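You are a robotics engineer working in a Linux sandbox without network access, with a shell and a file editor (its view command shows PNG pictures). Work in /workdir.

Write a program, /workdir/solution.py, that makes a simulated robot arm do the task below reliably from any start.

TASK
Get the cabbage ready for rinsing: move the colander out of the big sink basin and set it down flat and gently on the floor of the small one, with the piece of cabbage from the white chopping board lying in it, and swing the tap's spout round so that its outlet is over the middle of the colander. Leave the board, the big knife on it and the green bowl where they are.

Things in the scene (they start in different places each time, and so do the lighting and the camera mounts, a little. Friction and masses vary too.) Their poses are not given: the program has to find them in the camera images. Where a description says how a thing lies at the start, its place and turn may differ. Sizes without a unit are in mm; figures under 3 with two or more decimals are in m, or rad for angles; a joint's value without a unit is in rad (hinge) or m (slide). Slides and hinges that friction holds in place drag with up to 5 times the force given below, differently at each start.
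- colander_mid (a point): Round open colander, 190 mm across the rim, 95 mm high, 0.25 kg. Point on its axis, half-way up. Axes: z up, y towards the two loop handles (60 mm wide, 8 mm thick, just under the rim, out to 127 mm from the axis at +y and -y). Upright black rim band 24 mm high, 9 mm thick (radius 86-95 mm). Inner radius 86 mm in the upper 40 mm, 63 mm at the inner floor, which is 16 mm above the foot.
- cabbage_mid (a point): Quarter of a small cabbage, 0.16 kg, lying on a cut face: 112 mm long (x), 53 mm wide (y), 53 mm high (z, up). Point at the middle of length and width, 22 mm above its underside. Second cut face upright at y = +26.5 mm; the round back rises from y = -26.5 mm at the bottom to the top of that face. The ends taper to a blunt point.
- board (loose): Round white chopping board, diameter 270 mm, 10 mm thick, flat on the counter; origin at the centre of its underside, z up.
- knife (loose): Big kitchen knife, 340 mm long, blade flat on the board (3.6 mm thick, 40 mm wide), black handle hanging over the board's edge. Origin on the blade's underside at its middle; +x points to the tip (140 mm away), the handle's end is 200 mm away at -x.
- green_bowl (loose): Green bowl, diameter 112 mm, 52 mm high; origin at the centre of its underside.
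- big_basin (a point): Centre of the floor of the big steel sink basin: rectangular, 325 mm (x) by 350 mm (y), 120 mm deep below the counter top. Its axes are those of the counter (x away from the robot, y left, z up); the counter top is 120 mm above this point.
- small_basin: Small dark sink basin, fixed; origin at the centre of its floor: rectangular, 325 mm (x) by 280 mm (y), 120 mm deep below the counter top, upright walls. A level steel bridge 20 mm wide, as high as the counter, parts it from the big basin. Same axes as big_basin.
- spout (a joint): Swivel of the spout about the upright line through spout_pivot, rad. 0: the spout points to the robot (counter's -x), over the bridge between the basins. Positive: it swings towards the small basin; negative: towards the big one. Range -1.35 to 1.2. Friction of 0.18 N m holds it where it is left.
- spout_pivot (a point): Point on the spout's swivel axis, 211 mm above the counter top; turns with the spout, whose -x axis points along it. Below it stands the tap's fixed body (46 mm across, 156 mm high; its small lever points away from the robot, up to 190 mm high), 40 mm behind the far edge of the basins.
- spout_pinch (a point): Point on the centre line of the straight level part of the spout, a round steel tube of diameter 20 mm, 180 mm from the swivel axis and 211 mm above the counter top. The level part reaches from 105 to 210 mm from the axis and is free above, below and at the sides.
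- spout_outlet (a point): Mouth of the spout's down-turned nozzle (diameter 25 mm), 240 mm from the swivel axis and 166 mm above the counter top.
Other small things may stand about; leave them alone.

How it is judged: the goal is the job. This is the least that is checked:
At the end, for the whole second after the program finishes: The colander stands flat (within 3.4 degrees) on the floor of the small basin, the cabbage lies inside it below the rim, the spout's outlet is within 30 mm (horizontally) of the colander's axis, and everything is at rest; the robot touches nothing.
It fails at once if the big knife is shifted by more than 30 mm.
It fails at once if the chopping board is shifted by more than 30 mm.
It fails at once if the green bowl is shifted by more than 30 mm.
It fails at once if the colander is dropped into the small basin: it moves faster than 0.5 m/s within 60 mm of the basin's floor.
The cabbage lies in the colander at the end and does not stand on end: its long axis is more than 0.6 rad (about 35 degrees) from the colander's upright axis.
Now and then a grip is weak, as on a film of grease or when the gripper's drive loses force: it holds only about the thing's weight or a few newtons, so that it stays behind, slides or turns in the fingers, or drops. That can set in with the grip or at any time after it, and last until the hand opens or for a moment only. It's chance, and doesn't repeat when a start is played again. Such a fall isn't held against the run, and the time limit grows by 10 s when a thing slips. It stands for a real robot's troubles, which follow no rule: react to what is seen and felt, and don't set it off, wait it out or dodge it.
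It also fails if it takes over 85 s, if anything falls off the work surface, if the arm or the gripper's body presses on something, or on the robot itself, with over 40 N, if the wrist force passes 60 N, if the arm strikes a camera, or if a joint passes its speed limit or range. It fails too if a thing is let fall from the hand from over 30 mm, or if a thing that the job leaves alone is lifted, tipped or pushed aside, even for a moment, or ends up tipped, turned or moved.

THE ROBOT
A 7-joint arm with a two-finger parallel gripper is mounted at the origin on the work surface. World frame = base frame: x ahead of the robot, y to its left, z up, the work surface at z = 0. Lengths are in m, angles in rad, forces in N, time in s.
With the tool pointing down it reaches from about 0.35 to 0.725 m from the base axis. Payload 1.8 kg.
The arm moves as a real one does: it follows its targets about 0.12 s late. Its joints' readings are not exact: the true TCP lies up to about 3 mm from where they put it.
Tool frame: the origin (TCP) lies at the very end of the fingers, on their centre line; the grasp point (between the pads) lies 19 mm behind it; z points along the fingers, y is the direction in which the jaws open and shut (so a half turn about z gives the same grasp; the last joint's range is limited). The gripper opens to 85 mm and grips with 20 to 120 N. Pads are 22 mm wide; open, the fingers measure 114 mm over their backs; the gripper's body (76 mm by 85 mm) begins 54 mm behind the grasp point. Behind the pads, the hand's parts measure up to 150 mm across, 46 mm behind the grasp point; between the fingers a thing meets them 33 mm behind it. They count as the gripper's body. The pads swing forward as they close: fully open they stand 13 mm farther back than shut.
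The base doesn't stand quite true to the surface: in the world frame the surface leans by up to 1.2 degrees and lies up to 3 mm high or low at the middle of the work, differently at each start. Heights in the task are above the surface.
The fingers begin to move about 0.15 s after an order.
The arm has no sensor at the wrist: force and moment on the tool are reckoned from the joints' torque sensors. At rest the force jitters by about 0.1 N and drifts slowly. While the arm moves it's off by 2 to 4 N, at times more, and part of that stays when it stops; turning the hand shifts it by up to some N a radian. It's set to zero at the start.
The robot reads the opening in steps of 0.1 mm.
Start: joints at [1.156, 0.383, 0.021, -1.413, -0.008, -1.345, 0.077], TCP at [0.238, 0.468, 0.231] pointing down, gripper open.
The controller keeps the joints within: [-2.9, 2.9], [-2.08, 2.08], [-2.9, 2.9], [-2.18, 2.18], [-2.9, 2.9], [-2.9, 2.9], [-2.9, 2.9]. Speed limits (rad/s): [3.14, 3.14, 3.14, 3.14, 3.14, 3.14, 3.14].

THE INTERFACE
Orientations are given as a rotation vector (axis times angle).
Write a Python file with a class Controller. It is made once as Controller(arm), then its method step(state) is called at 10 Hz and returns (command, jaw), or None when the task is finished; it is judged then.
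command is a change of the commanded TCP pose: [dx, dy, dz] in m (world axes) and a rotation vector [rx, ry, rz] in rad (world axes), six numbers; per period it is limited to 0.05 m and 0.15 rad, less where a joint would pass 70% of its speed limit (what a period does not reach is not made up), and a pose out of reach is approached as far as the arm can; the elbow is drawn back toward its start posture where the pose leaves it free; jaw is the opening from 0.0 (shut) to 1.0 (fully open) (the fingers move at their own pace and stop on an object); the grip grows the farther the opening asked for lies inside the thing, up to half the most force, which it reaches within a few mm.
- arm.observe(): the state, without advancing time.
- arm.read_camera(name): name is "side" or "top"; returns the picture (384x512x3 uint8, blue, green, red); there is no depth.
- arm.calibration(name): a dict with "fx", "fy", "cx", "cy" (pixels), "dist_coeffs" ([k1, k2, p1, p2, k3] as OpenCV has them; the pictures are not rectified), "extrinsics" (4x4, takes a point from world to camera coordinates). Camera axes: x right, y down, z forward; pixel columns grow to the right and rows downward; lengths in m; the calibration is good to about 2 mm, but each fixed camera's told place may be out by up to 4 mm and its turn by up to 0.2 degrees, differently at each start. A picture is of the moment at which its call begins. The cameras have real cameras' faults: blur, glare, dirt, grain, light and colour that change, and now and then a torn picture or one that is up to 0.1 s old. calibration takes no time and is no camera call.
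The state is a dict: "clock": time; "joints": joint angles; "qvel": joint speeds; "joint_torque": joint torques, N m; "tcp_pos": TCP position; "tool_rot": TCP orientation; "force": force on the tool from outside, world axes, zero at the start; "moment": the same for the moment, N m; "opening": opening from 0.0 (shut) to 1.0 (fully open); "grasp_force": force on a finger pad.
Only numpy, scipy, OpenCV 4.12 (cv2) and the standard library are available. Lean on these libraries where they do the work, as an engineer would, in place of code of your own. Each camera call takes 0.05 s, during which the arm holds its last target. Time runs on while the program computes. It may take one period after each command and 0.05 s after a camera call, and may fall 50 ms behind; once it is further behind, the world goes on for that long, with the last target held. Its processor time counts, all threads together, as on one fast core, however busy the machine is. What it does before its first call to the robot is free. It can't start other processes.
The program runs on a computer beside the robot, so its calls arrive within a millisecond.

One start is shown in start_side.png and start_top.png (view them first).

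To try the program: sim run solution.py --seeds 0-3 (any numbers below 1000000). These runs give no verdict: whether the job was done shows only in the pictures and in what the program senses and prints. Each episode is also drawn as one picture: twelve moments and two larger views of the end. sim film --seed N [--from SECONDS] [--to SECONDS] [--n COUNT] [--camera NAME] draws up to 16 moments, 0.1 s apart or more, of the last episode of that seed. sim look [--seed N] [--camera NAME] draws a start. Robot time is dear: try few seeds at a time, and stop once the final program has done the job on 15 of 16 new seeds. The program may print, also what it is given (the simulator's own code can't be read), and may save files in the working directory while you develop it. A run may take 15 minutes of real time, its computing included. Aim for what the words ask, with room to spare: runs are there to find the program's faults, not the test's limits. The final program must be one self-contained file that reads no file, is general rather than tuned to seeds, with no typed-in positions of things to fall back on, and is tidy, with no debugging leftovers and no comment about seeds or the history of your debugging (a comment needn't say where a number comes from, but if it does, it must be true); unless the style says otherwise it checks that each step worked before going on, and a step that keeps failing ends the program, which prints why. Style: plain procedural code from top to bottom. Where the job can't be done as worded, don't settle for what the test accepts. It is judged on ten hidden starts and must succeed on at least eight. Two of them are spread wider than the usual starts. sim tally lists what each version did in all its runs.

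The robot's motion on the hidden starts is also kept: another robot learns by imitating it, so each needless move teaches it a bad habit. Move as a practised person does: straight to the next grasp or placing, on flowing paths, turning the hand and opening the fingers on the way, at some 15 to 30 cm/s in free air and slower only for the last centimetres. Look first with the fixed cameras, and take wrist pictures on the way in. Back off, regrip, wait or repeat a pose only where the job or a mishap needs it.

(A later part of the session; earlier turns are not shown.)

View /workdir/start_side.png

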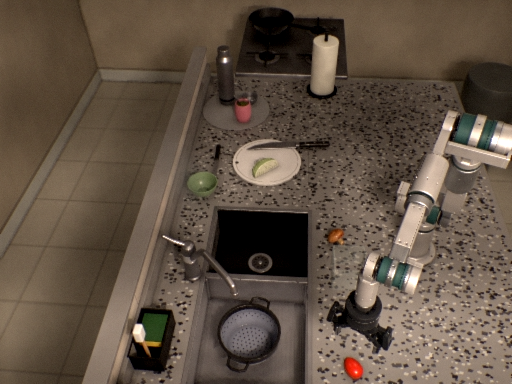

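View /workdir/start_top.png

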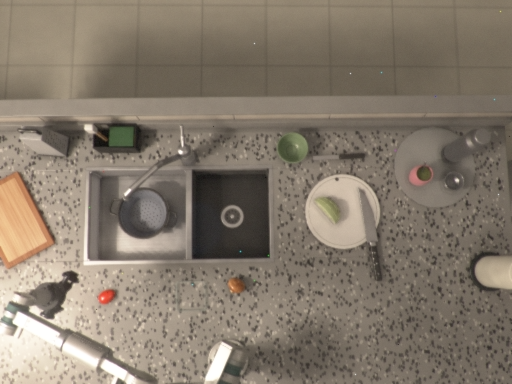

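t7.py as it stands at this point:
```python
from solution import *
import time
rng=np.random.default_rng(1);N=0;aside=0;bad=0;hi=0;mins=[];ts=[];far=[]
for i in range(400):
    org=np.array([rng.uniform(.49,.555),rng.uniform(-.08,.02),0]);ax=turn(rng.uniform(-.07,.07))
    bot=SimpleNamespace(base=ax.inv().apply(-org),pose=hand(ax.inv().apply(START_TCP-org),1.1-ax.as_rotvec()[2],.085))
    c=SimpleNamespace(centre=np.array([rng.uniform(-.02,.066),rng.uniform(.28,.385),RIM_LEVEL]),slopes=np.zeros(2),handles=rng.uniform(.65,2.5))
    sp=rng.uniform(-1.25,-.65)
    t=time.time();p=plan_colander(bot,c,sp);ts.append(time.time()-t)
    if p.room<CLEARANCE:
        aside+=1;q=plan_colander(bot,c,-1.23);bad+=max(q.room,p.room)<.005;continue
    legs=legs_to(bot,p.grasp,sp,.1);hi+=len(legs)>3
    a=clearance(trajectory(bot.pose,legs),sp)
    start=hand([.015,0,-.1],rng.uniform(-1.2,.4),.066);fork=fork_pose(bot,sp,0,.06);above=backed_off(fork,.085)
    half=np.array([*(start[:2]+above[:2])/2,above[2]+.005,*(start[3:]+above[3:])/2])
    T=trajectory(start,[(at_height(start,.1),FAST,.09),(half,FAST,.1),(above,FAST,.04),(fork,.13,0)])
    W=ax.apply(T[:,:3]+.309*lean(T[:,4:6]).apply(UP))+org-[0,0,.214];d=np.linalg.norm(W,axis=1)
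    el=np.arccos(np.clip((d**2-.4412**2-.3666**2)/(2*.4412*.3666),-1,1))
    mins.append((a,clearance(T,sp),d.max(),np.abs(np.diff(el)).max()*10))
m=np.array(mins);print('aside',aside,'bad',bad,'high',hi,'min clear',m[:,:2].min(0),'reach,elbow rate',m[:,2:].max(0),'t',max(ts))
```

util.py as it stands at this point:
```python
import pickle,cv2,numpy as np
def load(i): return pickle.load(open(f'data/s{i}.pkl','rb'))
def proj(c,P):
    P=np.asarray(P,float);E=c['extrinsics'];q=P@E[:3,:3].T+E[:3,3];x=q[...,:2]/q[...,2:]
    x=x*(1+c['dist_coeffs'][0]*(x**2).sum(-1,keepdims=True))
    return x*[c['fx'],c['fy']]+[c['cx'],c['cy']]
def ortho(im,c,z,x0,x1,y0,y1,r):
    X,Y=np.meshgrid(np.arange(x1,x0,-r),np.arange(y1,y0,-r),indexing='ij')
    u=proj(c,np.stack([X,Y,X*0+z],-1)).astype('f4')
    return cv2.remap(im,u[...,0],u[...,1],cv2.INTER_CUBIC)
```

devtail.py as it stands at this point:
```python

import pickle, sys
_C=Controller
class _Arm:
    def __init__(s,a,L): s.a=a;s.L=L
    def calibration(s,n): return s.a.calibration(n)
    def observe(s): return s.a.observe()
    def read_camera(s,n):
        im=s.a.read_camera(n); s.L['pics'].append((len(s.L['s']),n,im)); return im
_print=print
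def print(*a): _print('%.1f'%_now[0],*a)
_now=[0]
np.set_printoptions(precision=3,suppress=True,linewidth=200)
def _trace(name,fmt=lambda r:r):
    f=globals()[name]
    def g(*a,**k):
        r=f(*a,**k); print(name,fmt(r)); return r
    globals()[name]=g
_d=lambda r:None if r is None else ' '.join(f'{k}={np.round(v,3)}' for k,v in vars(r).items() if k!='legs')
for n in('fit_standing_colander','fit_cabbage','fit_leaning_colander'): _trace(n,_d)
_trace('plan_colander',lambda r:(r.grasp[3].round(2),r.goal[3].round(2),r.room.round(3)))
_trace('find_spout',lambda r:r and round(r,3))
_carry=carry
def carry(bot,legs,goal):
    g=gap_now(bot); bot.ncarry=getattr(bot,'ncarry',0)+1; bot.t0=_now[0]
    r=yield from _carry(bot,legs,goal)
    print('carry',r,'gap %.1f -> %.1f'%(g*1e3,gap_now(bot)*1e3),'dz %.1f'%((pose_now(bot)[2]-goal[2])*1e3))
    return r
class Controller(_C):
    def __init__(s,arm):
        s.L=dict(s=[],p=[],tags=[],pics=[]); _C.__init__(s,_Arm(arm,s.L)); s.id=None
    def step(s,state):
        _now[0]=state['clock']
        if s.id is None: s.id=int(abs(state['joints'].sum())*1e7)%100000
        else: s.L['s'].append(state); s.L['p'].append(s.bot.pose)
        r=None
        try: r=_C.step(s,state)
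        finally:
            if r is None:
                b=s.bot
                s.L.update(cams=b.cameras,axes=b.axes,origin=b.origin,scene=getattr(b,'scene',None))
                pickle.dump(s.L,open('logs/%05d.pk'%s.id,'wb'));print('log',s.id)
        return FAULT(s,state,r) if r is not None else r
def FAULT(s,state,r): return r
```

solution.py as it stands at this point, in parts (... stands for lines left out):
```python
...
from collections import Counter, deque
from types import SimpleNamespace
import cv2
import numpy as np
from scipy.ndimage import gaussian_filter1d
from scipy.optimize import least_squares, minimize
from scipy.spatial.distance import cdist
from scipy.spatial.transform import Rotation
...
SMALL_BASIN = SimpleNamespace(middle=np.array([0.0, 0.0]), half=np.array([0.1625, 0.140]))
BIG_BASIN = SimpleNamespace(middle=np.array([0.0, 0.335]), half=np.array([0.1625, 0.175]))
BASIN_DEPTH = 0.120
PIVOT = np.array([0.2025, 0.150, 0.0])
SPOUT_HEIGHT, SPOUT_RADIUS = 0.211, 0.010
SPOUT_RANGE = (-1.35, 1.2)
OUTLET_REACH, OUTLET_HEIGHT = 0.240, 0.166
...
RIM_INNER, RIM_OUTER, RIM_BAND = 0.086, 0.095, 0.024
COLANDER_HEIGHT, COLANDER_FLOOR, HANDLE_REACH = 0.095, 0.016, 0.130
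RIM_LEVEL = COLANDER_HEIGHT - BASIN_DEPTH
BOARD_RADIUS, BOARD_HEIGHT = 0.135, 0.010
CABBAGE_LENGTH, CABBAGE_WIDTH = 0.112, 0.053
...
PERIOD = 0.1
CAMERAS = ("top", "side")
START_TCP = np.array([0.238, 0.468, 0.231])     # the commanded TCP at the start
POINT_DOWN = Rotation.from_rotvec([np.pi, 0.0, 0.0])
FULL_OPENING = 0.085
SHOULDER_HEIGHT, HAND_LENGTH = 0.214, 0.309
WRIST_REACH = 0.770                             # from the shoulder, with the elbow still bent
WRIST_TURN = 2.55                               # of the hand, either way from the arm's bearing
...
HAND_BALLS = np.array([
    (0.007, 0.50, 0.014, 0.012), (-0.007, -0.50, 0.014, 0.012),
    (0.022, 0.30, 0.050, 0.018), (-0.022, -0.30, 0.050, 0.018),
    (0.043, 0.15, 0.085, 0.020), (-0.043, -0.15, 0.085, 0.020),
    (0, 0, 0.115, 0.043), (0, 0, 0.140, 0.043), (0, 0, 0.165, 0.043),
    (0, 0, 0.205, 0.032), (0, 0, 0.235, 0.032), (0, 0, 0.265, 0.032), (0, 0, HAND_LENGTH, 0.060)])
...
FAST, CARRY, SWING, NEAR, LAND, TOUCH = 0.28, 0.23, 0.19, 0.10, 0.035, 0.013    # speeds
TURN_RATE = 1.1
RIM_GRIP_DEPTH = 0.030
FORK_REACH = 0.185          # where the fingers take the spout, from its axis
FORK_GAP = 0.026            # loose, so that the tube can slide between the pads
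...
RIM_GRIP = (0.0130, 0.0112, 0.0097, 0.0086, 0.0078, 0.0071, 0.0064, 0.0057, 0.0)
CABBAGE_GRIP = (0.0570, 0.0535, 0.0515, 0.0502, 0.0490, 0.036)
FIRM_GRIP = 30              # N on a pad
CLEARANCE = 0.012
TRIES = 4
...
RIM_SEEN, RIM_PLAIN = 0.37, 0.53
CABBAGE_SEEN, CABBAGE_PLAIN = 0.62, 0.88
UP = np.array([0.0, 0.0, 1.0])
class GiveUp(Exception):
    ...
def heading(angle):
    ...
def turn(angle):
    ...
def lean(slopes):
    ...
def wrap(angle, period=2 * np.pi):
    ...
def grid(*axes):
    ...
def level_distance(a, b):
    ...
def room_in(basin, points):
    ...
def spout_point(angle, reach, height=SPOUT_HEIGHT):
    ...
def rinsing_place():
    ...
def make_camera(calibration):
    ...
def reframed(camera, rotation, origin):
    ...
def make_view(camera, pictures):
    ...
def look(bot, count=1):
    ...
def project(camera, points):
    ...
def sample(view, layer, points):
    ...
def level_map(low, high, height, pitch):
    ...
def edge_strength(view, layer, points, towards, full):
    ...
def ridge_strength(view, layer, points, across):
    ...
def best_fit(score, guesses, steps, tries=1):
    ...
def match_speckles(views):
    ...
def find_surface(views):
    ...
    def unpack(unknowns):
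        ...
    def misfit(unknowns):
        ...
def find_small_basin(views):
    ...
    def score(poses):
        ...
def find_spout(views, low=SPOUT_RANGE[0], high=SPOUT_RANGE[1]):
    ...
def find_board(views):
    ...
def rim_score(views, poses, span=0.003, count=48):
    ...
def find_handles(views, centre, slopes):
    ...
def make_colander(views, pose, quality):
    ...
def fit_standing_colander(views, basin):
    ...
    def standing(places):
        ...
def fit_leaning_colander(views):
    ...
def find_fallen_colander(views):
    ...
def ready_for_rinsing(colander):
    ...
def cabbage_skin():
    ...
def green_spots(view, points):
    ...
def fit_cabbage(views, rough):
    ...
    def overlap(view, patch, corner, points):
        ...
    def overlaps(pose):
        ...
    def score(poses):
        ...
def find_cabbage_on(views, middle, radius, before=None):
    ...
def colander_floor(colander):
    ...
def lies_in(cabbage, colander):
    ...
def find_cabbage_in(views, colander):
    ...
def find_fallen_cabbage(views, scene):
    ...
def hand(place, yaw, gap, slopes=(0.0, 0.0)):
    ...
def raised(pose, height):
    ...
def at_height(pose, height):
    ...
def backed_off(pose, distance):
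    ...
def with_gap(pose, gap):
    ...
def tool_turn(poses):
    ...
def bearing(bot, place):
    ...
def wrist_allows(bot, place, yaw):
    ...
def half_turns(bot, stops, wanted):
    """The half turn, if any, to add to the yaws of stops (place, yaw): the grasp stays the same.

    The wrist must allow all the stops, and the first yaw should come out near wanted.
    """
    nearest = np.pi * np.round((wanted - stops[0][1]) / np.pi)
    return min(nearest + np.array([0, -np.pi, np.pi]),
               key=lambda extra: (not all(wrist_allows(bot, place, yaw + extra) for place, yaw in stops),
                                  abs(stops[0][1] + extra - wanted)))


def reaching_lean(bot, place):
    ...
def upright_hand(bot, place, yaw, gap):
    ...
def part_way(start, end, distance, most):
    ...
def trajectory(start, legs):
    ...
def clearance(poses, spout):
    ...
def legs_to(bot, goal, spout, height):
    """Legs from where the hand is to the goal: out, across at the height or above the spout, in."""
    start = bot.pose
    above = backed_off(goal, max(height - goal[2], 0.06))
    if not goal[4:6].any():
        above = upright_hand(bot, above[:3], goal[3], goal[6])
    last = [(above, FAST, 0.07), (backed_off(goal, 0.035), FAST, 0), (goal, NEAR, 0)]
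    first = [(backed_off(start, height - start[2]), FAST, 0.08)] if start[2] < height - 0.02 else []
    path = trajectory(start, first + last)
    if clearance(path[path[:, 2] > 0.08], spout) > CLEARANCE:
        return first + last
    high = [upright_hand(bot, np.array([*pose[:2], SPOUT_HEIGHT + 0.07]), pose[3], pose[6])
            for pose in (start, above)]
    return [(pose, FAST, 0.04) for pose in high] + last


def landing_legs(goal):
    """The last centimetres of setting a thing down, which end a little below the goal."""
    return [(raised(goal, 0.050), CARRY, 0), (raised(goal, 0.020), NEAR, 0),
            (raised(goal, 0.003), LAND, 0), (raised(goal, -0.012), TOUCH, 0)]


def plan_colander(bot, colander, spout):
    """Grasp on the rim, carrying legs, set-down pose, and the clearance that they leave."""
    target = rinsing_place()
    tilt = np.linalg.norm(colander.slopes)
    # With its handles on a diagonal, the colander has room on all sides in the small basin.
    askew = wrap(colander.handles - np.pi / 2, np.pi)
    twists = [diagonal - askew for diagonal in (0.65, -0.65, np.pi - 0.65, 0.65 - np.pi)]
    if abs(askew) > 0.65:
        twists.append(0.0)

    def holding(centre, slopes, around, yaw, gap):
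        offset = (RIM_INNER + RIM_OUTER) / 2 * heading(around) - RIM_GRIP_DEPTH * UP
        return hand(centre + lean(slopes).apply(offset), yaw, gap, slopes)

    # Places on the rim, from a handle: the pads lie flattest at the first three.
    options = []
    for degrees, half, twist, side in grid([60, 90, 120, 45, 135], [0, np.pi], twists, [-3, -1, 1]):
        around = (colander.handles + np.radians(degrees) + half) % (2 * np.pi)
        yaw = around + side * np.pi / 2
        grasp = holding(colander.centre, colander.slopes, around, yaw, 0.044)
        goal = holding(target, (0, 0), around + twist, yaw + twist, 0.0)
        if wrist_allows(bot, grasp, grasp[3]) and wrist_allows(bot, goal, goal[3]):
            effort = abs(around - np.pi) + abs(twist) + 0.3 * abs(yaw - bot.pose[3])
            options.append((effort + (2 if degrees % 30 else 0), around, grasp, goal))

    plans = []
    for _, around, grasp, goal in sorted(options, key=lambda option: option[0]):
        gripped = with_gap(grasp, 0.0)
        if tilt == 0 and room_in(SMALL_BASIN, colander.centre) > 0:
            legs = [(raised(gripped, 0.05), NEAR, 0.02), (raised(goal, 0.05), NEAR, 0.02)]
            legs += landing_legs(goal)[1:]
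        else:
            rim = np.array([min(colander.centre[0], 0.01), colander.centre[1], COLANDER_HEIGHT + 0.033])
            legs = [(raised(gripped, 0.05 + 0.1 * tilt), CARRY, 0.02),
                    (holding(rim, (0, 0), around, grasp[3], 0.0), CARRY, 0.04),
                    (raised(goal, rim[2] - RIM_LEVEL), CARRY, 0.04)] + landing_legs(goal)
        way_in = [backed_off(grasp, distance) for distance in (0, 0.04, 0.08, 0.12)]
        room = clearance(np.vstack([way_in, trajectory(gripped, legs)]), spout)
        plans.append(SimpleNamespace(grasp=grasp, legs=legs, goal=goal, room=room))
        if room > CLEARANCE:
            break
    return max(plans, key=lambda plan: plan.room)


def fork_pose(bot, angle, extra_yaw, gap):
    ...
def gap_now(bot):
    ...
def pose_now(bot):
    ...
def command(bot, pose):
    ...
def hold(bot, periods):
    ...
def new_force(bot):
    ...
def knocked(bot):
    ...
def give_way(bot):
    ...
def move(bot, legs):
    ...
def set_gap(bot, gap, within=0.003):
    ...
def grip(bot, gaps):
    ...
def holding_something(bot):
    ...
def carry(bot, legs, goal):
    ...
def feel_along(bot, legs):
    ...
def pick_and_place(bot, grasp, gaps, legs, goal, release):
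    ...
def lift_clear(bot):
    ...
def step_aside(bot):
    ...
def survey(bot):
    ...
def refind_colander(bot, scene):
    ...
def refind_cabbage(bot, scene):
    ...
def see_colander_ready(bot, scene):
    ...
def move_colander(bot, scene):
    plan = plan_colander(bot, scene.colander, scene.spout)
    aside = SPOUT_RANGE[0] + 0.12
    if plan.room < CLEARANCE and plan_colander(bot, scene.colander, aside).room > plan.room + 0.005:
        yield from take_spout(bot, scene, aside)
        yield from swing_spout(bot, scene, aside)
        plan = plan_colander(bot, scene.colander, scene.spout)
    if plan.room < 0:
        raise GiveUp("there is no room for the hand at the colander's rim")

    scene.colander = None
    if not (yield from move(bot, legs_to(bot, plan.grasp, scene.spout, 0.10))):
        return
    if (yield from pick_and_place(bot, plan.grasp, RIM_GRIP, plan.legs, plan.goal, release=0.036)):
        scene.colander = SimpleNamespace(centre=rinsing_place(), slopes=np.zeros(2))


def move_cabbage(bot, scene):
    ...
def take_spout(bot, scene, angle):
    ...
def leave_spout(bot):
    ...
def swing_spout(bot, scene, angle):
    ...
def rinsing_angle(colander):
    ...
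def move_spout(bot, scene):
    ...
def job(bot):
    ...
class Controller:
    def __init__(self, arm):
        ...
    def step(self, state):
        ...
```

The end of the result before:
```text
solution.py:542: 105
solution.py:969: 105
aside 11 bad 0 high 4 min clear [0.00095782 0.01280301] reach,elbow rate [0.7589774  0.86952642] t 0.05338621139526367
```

```bash
cd /workdir; python3 - <<'E'
s=open('solution.py').read()
i=s.index("    path = trajectory(start, first + last)");j=s.index("def landing_legs")
s=s[:i]+'''    high = [(upright_hand(bot, at_height(pose, SPOUT_HEIGHT + 0.07)[:3], pose[3], pose[6]), FAST, 0.04)
            for pose in (start, above)]

    def room(legs):
        path = trajectory(start, legs)
        return min(clearance(path[path[:, 2] > 0.08], spout), CLEARANCE)

    return max(first + last, high + last, key=room)      # the first, if both have room enough


'''+s[j:]
open('solution.py','w').write(s)
E
python3 t7.py; awk 'length>104{print NR": "$0}' solution.py
```

```text
aside 11 bad 0 high 2 min clear [0.00180888 0.01280301] reach,elbow rate [0.7589774  0.86952642] t 0.05619072914123535
542:                key=lambda extra: (not all(wrist_allows(bot, place, yaw + extra) for place, yaw in stops),
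971:     extra = half_turns(bot, [(spout_point(a, FORK_REACH), a) for a in (scene.spout, angle)], bot.pose[3])
```

```bash
cd /workdir; python3 - <<'E'
s=open('solution.py').read()
def rep(a,b):
    global s
    assert s.count(a)==1,(s.count(a),a); s=s.replace(a,b)
rep('''        way_in = [backed_off(grasp, distance) for distance in (0, 0.04, 0.08, 0.12)]
        room = clearance(np.vstack([way_in, trajectory(gripped, legs)]), spout)
        plans.append(SimpleNamespace(grasp=grasp, legs=legs, goal=goal, room=room))
''','''        way_in = legs_to(bot, grasp, spout, 0.10)
        room = clearance(np.vstack([trajectory(bot.pose, way_in), trajectory(gripped, legs)]), spout)
        plans.append(SimpleNamespace(way_in=way_in, grasp=grasp, legs=legs, goal=goal, room=room))
''')
rep("move(bot, legs_to(bot, plan.grasp, scene.spout, 0.10))","move(bot, plan.way_in)")
rep('"""Grasp on the rim, carrying legs, set-down pose, and the clearance that they leave."""','"""The way in, the grasp on the rim, the carrying legs, the set-down pose, and the room left."""')
rep('''    nearest = np.pi * np.round((wanted - stops[0][1]) / np.pi)
    return min(nearest + np.array([0, -np.pi, np.pi]),
               key=lambda extra: (not all(wrist_allows(bot, place, yaw + extra) for place, yaw in stops),
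                                  abs(stops[0][1] + extra - wanted)))
''','''    def cost(extra):
        allowed = all(wrist_allows(bot, place, yaw + extra) for place, yaw in stops)
        return not allowed, abs(stops[0][1] + extra - wanted)

    return min(np.pi * np.arange(-4, 5), key=cost)
''')
rep('"""The half turn, if any, to add','"""The half turns, if any, to add')
rep('''    extra = half_turns(bot, [(spout_point(a, FORK_REACH), a) for a in (scene.spout, angle)], bot.pose[3])
    start, fork = bot.pose, fork_pose(bot, scene.spout, extra, 0.060)
''','''    start = bot.pose
    stops = [(spout_point(a, FORK_REACH), a) for a in (scene.spout, angle)]
    fork = fork_pose(bot, scene.spout, half_turns(bot, stops, start[3]), 0.060)
''')
open('solution.py','w').write(s)
E
sed -i "s/if k!='legs'/if k not in('legs','way_in')/" devtail.py; python3 t7.py; sim run solution.py --seeds 100-107
```

```text
aside 14 bad 0 high 1 min clear [0.0122165  0.01282311] reach,elbow rate [0.7589876  0.86952642] t 0.12207770347595215
seed 100: ran (24.32 s, 0.12 s of it while the program computed)
  peaks (forces smoothed over 0.04 s; joint_speed as a share of its limit): {'wrist_N': 10.53, 'joint_speed': 0.42}
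  printed:
    Done: the cabbage lies in the colander, under the outlet.
seed 101: ran (23.82 s, 0.12 s of it while the program computed)
  peaks (forces smoothed over 0.04 s; joint_speed as a share of its limit): {'wrist_N': 12.03, 'joint_speed': 0.5}
  printed:
    Done: the cabbage lies in the colander, under the outlet.
seed 102: ran (23.74 s, 0.14 s of it while the program computed)
  peaks (forces smoothed over 0.04 s; joint_speed as a share of its limit): {'wrist_N': 9.74, 'joint_speed': 0.53}
  printed:
    Done: the cabbage lies in the colander, under the outlet.
seed 103: ran (23.42 s, 0.23 s of it while the program computed)
  peaks (forces smoothed over 0.04 s; joint_speed as a share of its limit): {'wrist_N': 11.11, 'joint_speed': 0.45}
  printed:
    Done: the cabbage lies in the colander, under the outlet.
seed 104: ran (23.25 s, 0.25 s of it while the program computed)
  peaks (forces smoothed over 0.04 s; joint_speed as a share of its limit): {'wrist_N': 8.64, 'joint_speed': 0.46}
  printed:
    Done: the cabbage lies in the colander, under the outlet.
seed 105: ran (24.13 s, 0.23 s of it while the program computed)
  peaks (forces smoothed over 0.04 s; joint_speed as a share of its limit): {'wrist_N': 10.85, 'joint_speed': 0.46}
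  printed:
    Done: the cabbage lies in the colander, under the outlet.
seed 106: ran (23.67 s, 0.28 s of it while the program computed)
  peaks (forces smoothed over 0.04 s; joint_speed as a share of its limit): {'wrist_N': 9.47, 'joint_speed': 0.47}
  printed:
    Done: the cabbage lies in the colander, under the outlet.
seed 107: ran (23.76 s, 0.26 s of it while the program computed)
  peaks (forces smoothed over 0.04 s; joint_speed as a share of its limit): {'wrist_N': 11.02, 'joint_speed': 0.44}
  printed:
    Done: the cabbage lies in the colander, under the outlet.
seed 100 drawn, picture: /workdir/pics/film_103_100.png
seed 101 drawn, picture: /workdir/pics/film_103_101.png
seed 102 drawn, picture: /workdir/pics/film_103_102.png
seed 103 drawn, picture: /workdir/pics/film_103_103.png
seed 104 drawn, picture: /workdir/pics/film_103_104.png
seed 105 drawn, picture: /workdir/pics/film_103_105.png
seed 106 drawn, picture: /workdir/pics/film_103_106.png
seed 107 drawn, picture: /workdir/pics/film_103_107.png
8 run
```

```bash
cd /workdir; sim run solution.py --seeds 108-115 | grep -v drawn; sim tally | tail -2; python3 - <<'E'
import cv2,glob,numpy as np
ims=[]
for s in range(100,116):
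    im=cv2.imread(sorted(glob.glob(f'/workdir/pics/film_*_{s}.png'))[-1])
    a=np.hstack([im[800:990,180:490],im[810:1000,770:1030]]);a=cv2.resize(a,None,fx=1.1,fy=1.1,interpolation=2);cv2.putText(a,str(s),(3,18),0,.6,(0,0,255),2);ims.append(a)
ims+=[ims[0]*0]*2
cv2.imwrite('/workdir/pics/z.png',np.vstack([np.hstack(ims[j:j+3]) for j in range(0,18,3)]))
E
```

View /workdir/pics/z.png

```text
seed 108: ran (22.88 s, 0.18 s of it while the program computed)
  peaks (forces smoothed over 0.04 s; joint_speed as a share of its limit): {'wrist_N': 22.07, 'joint_speed': 0.45}
  printed:
    Done: the cabbage lies in the colander, under the outlet.
seed 109: ran (25.35 s, 0.25 s of it while the program computed)
  peaks (forces smoothed over 0.04 s; joint_speed as a share of its limit): {'wrist_N': 9.28, 'joint_speed': 0.43}
  printed:
    Done: the cabbage lies in the colander, under the outlet.
seed 110: ran (26.75 s, 0.25 s of it while the program computed)
  peaks (forces smoothed over 0.04 s; joint_speed as a share of its limit): {'wrist_N': 11.26, 'joint_speed': 0.43}
  printed:
    The grip has given way.
    Done: the cabbage lies in the colander, under the outlet.
seed 111: ran (24.45 s, 0.35 s of it while the program computed)
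  peaks (forces smoothed over 0.04 s; joint_speed as a share of its limit): {'wrist_N': 12.7, 'joint_speed': 0.44}
  printed:
    Done: the cabbage lies in the colander, under the outlet.
seed 112: ran (23.32 s, 0.23 s of it while the program computed)
  peaks (forces smoothed over 0.04 s; joint_speed as a share of its limit): {'wrist_N': 9.4, 'joint_speed': 0.44}
  printed:
    Done: the cabbage lies in the colander, under the outlet.
seed 113: ran (25.99 s, 0.19 s of it while the program computed)
  peaks (forces smoothed over 0.04 s; joint_speed as a share of its limit): {'wrist_N': 8.21, 'joint_speed': 0.46}
  printed:
    The grip has given way.
    Done: the cabbage lies in the colander, under the outlet.
seed 114: ran (26.83 s, 0.23 s of it while the program computed)
  peaks (forces smoothed over 0.04 s; joint_speed as a share of its limit): {'wrist_N': 11.79, 'joint_speed': 0.46}
  printed:
    The grip has given way.
    Done: the cabbage lies in the colander, under the outlet.
seed 115: ran (24.12 s, 0.23 s of it while the program computed)
  peaks (forces smoothed over 0.04 s; joint_speed as a share of its limit): {'wrist_N': 11.65, 'joint_speed': 0.59}
  printed:
    Done: the cabbage lies in the colander, under the outlet.
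8 run
version 10, dev.py: 6 runs, on seeds 26,31,41,48,50,54; peak wrist force 12 N, highest fall 0 mm, largest shift of a thing to be left alone 0 mm
version 11, solution.py as it stands: 16 runs, on seeds 100-115; peak wrist force 22 N, highest fall 0 mm, largest shift of a thing to be left alone 0 mm
```

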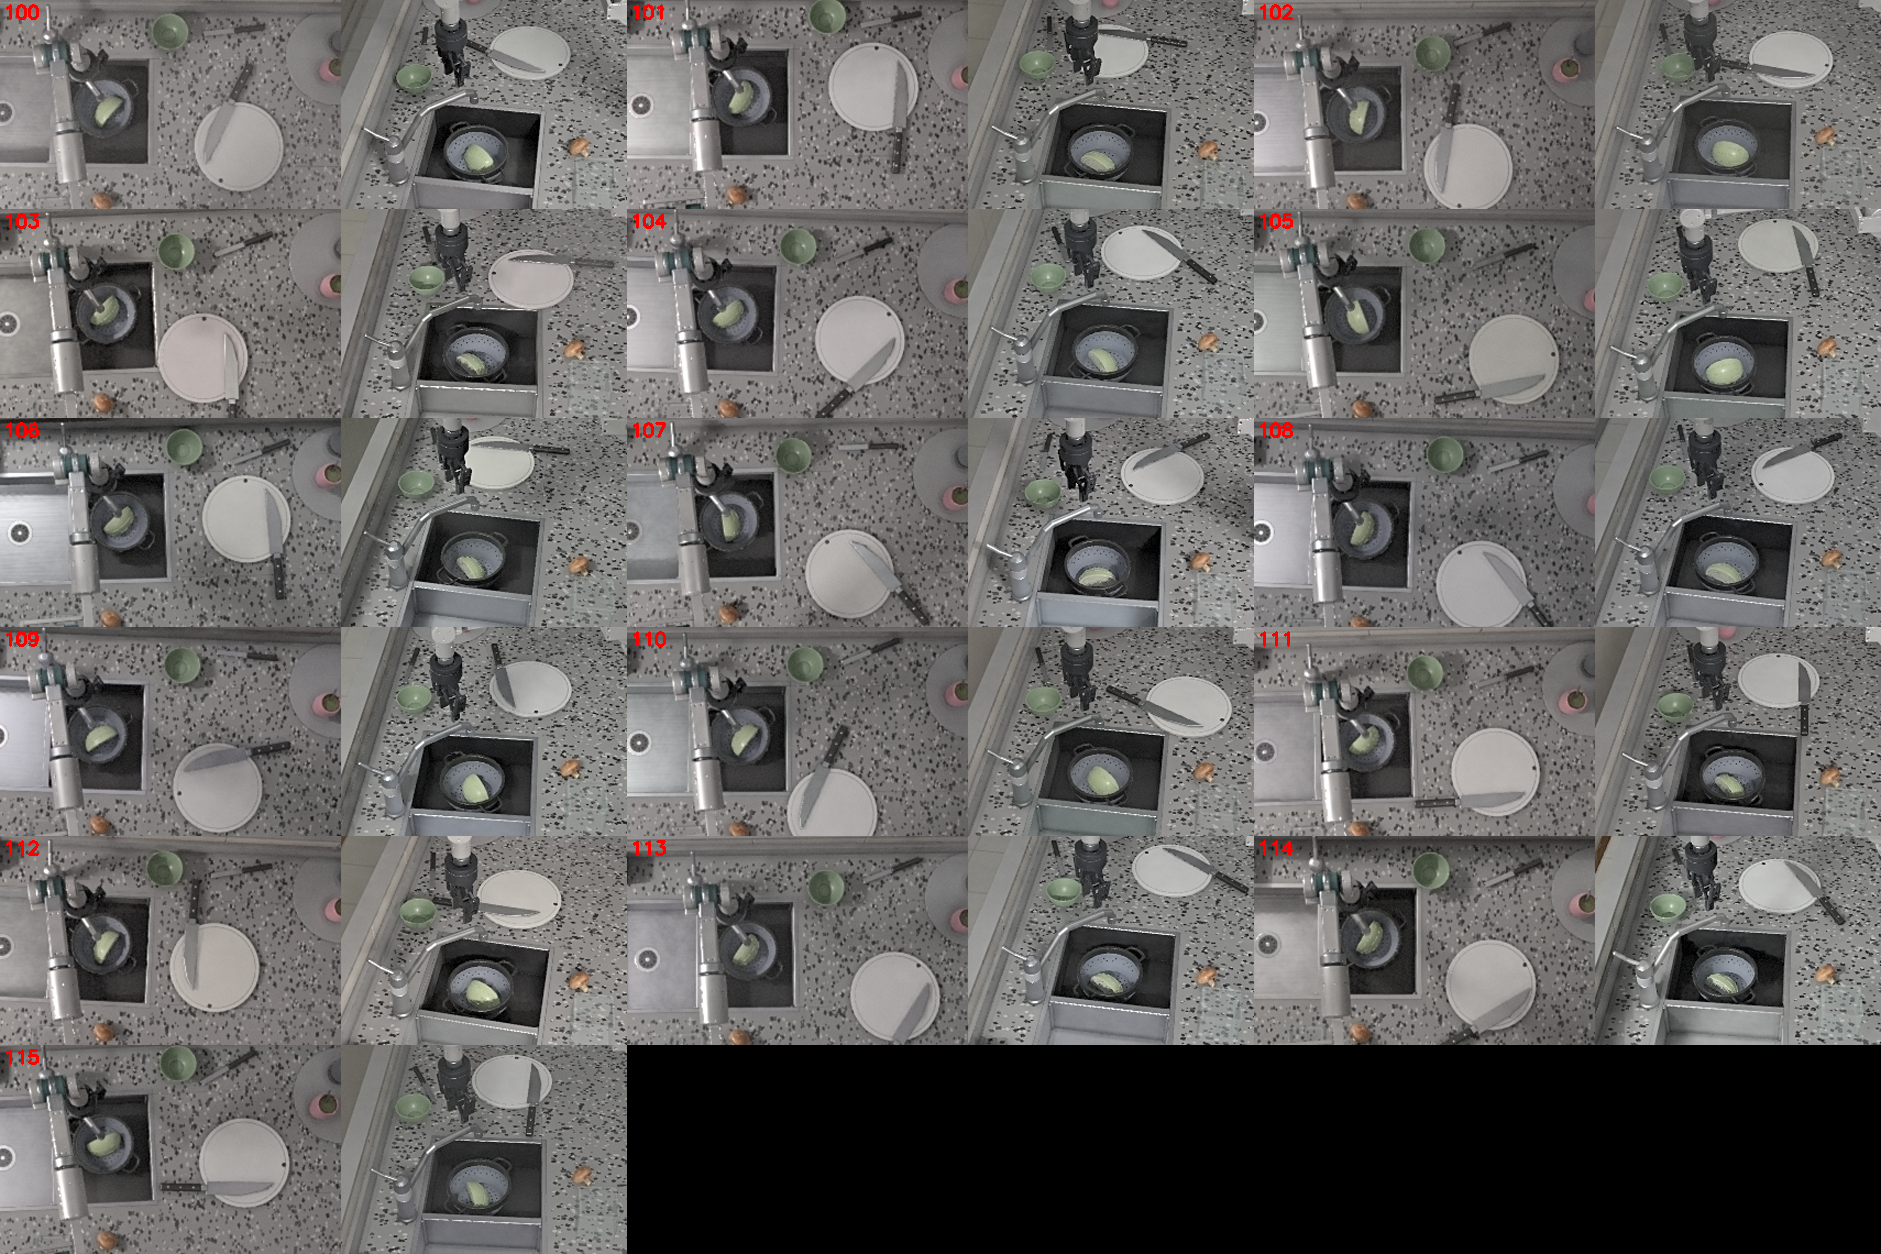

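```bash
cd /workdir; cat > t8.py <<'E'
from solution import *
import solution as S,pickle
from util import load
np.set_printoptions(precision=3,suppress=True)
def fake(L,k,pose):
    G={}
    for j,n,im in L['pics']: G.setdefault(j,{})[n]=im
    g=G[sorted(G)[k]]
    arm=SimpleNamespace(read_camera=lambda n:g[n])
    return SimpleNamespace(arm=arm,cameras=L['cams'],axes=L['axes'],origin=L['origin'],base=L['axes'].inv().apply(-L['origin']),pose=pose,forces=deque(maxlen=5))
def drive(bot,gen,thick=0):
    def st():
        p=bot.pose;return dict(tcp_pos=bot.axes.apply(p[:3])+bot.origin,tool_rot=(bot.axes*tool_turn(p)).as_rotvec(),force=np.zeros(3),opening=max(p[6],thick)/.085,grasp_force=55*(p[6]<thick))
    bot.state=st();n=0
    try:
        next(gen)
        while True: n+=1;gen.send(st())
    except StopIteration: return n
    except GiveUp as e: return str(e)
def scene(L): return SimpleNamespace(first_view=L['cams'][0],board=find_board(L['cams']),spout=find_spout(L['cams']),colander=SimpleNamespace(centre=rinsing_place(),slopes=np.zeros(2)),cabbage=None)
for f,k in((87926,-1),(76358,-1),(15768,3)):
    L=pickle.load(open(f'logs/{f}.pk','rb'));sc=scene(L);b=fake(L,k,hand([0,-.1,.06],0,.08))
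    print(f,drive(b,refind_cabbage(b,sc)),sc.cabbage and (sc.cabbage.base,lies_in(sc.cabbage,sc.colander)))
L=pickle.load(open('logs/87926.pk','rb'));sc=scene(L)
for k,p in((4,[-.07,.1,.1]),(0,[-.07,.33,0])):
    b=fake(L,k,hand(p,1.5,.044));print(drive(b,refind_colander(b,sc)),sc.colander.centre,drive(b,move_colander(b,sc),.0066),sc.colander)
for c,sl,h in(([.033,.256,-.025],[0,0],2.78),([0,.278,-.014],[-.236,-.027],1.52),([.004,-.065,-.013],[.68,-.19],.74)):
    b=fake(L,0,hand([-.08,.3,.13],1.5,.044));print('room',plan_colander(b,SimpleNamespace(centre=np.array(c),slopes=np.array(sl,float),handles=h),-.89).room)
E
python3 t8.py; grep -nE "open\(|pickle|seed|debug|import " solution.py; sim tally | cut -c1-170 | tail -9
```

```text
87926 27 (array([-0.019, -0.039, -0.104]), np.True_)
76358 the cabbage is not to be seen in a place from which it could be picked up None
15768 27 (array([-0.062, -0.174,  0.   ]), np.False_)
8 [ 0.035  0.016 -0.025] 59 namespace(centre=array([ 0.015,  0.   , -0.025]), slopes=array([0., 0.]))
12 [ 0.032  0.321 -0.025] 76 namespace(centre=array([ 0.015,  0.   , -0.025]), slopes=array([0., 0.]))
room 0.02630810478980743
room 0.018497727092180363
room 0.019439612012256576
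8:from collections import Counter, deque
9:from types import SimpleNamespace
11:import cv2
12:import numpy as np
13:from scipy.ndimage import gaussian_filter1d
14:from scipy.optimize import least_squares, minimize
15:from scipy.spatial.distance import cdist
16:from scipy.spatial.transform import Rotation
version 3, dev.py: 1 runs, on seeds 7; peak wrist force 12 N, highest fall 0 mm, largest shift of a thing to be left alone 0 mm
version 4, dev.py: 4 runs, on seeds 0-3; peak wrist force 14 N, highest fall 0 mm, largest shift of a thing to be left alone 0 mm
version 5, dev.py: 4 runs, on seeds 1,3-5; peak wrist force 18 N, highest fall 0 mm, largest shift of a thing to be left alone 0 mm
version 6, dev.py: 4 runs, on seeds 0-3; peak wrist force 13 N, highest fall 88 mm, largest shift of a thing to be left alone 0 mm
version 7, dev.py: 6 runs, on seeds 0-5; peak wrist force 30 N, highest fall 79 mm, largest shift of a thing to be left alone 6 mm
version 8, dev.py: 4 runs, on seeds 0-1,3-4; peak wrist force 17 N, highest fall 0 mm, largest shift of a thing to be left alone 0 mm
version 9, dev.py: 4 runs, on seeds 0-1,3-4; peak wrist force 13 N, highest fall 133 mm, largest shift of a thing to be left alone 0 mm
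version 10, dev.py: 6 runs, on seeds 26,31,41,48,50,54; peak wrist force 12 N, highest fall 0 mm, largest shift of a thing to be left alone 0 mm
version 11, solution.py as it stands: 16 runs, on seeds 100-115; peak wrist force 22 N, highest fall 0 mm, largest shift of a thing to be left alone 0 mm
```

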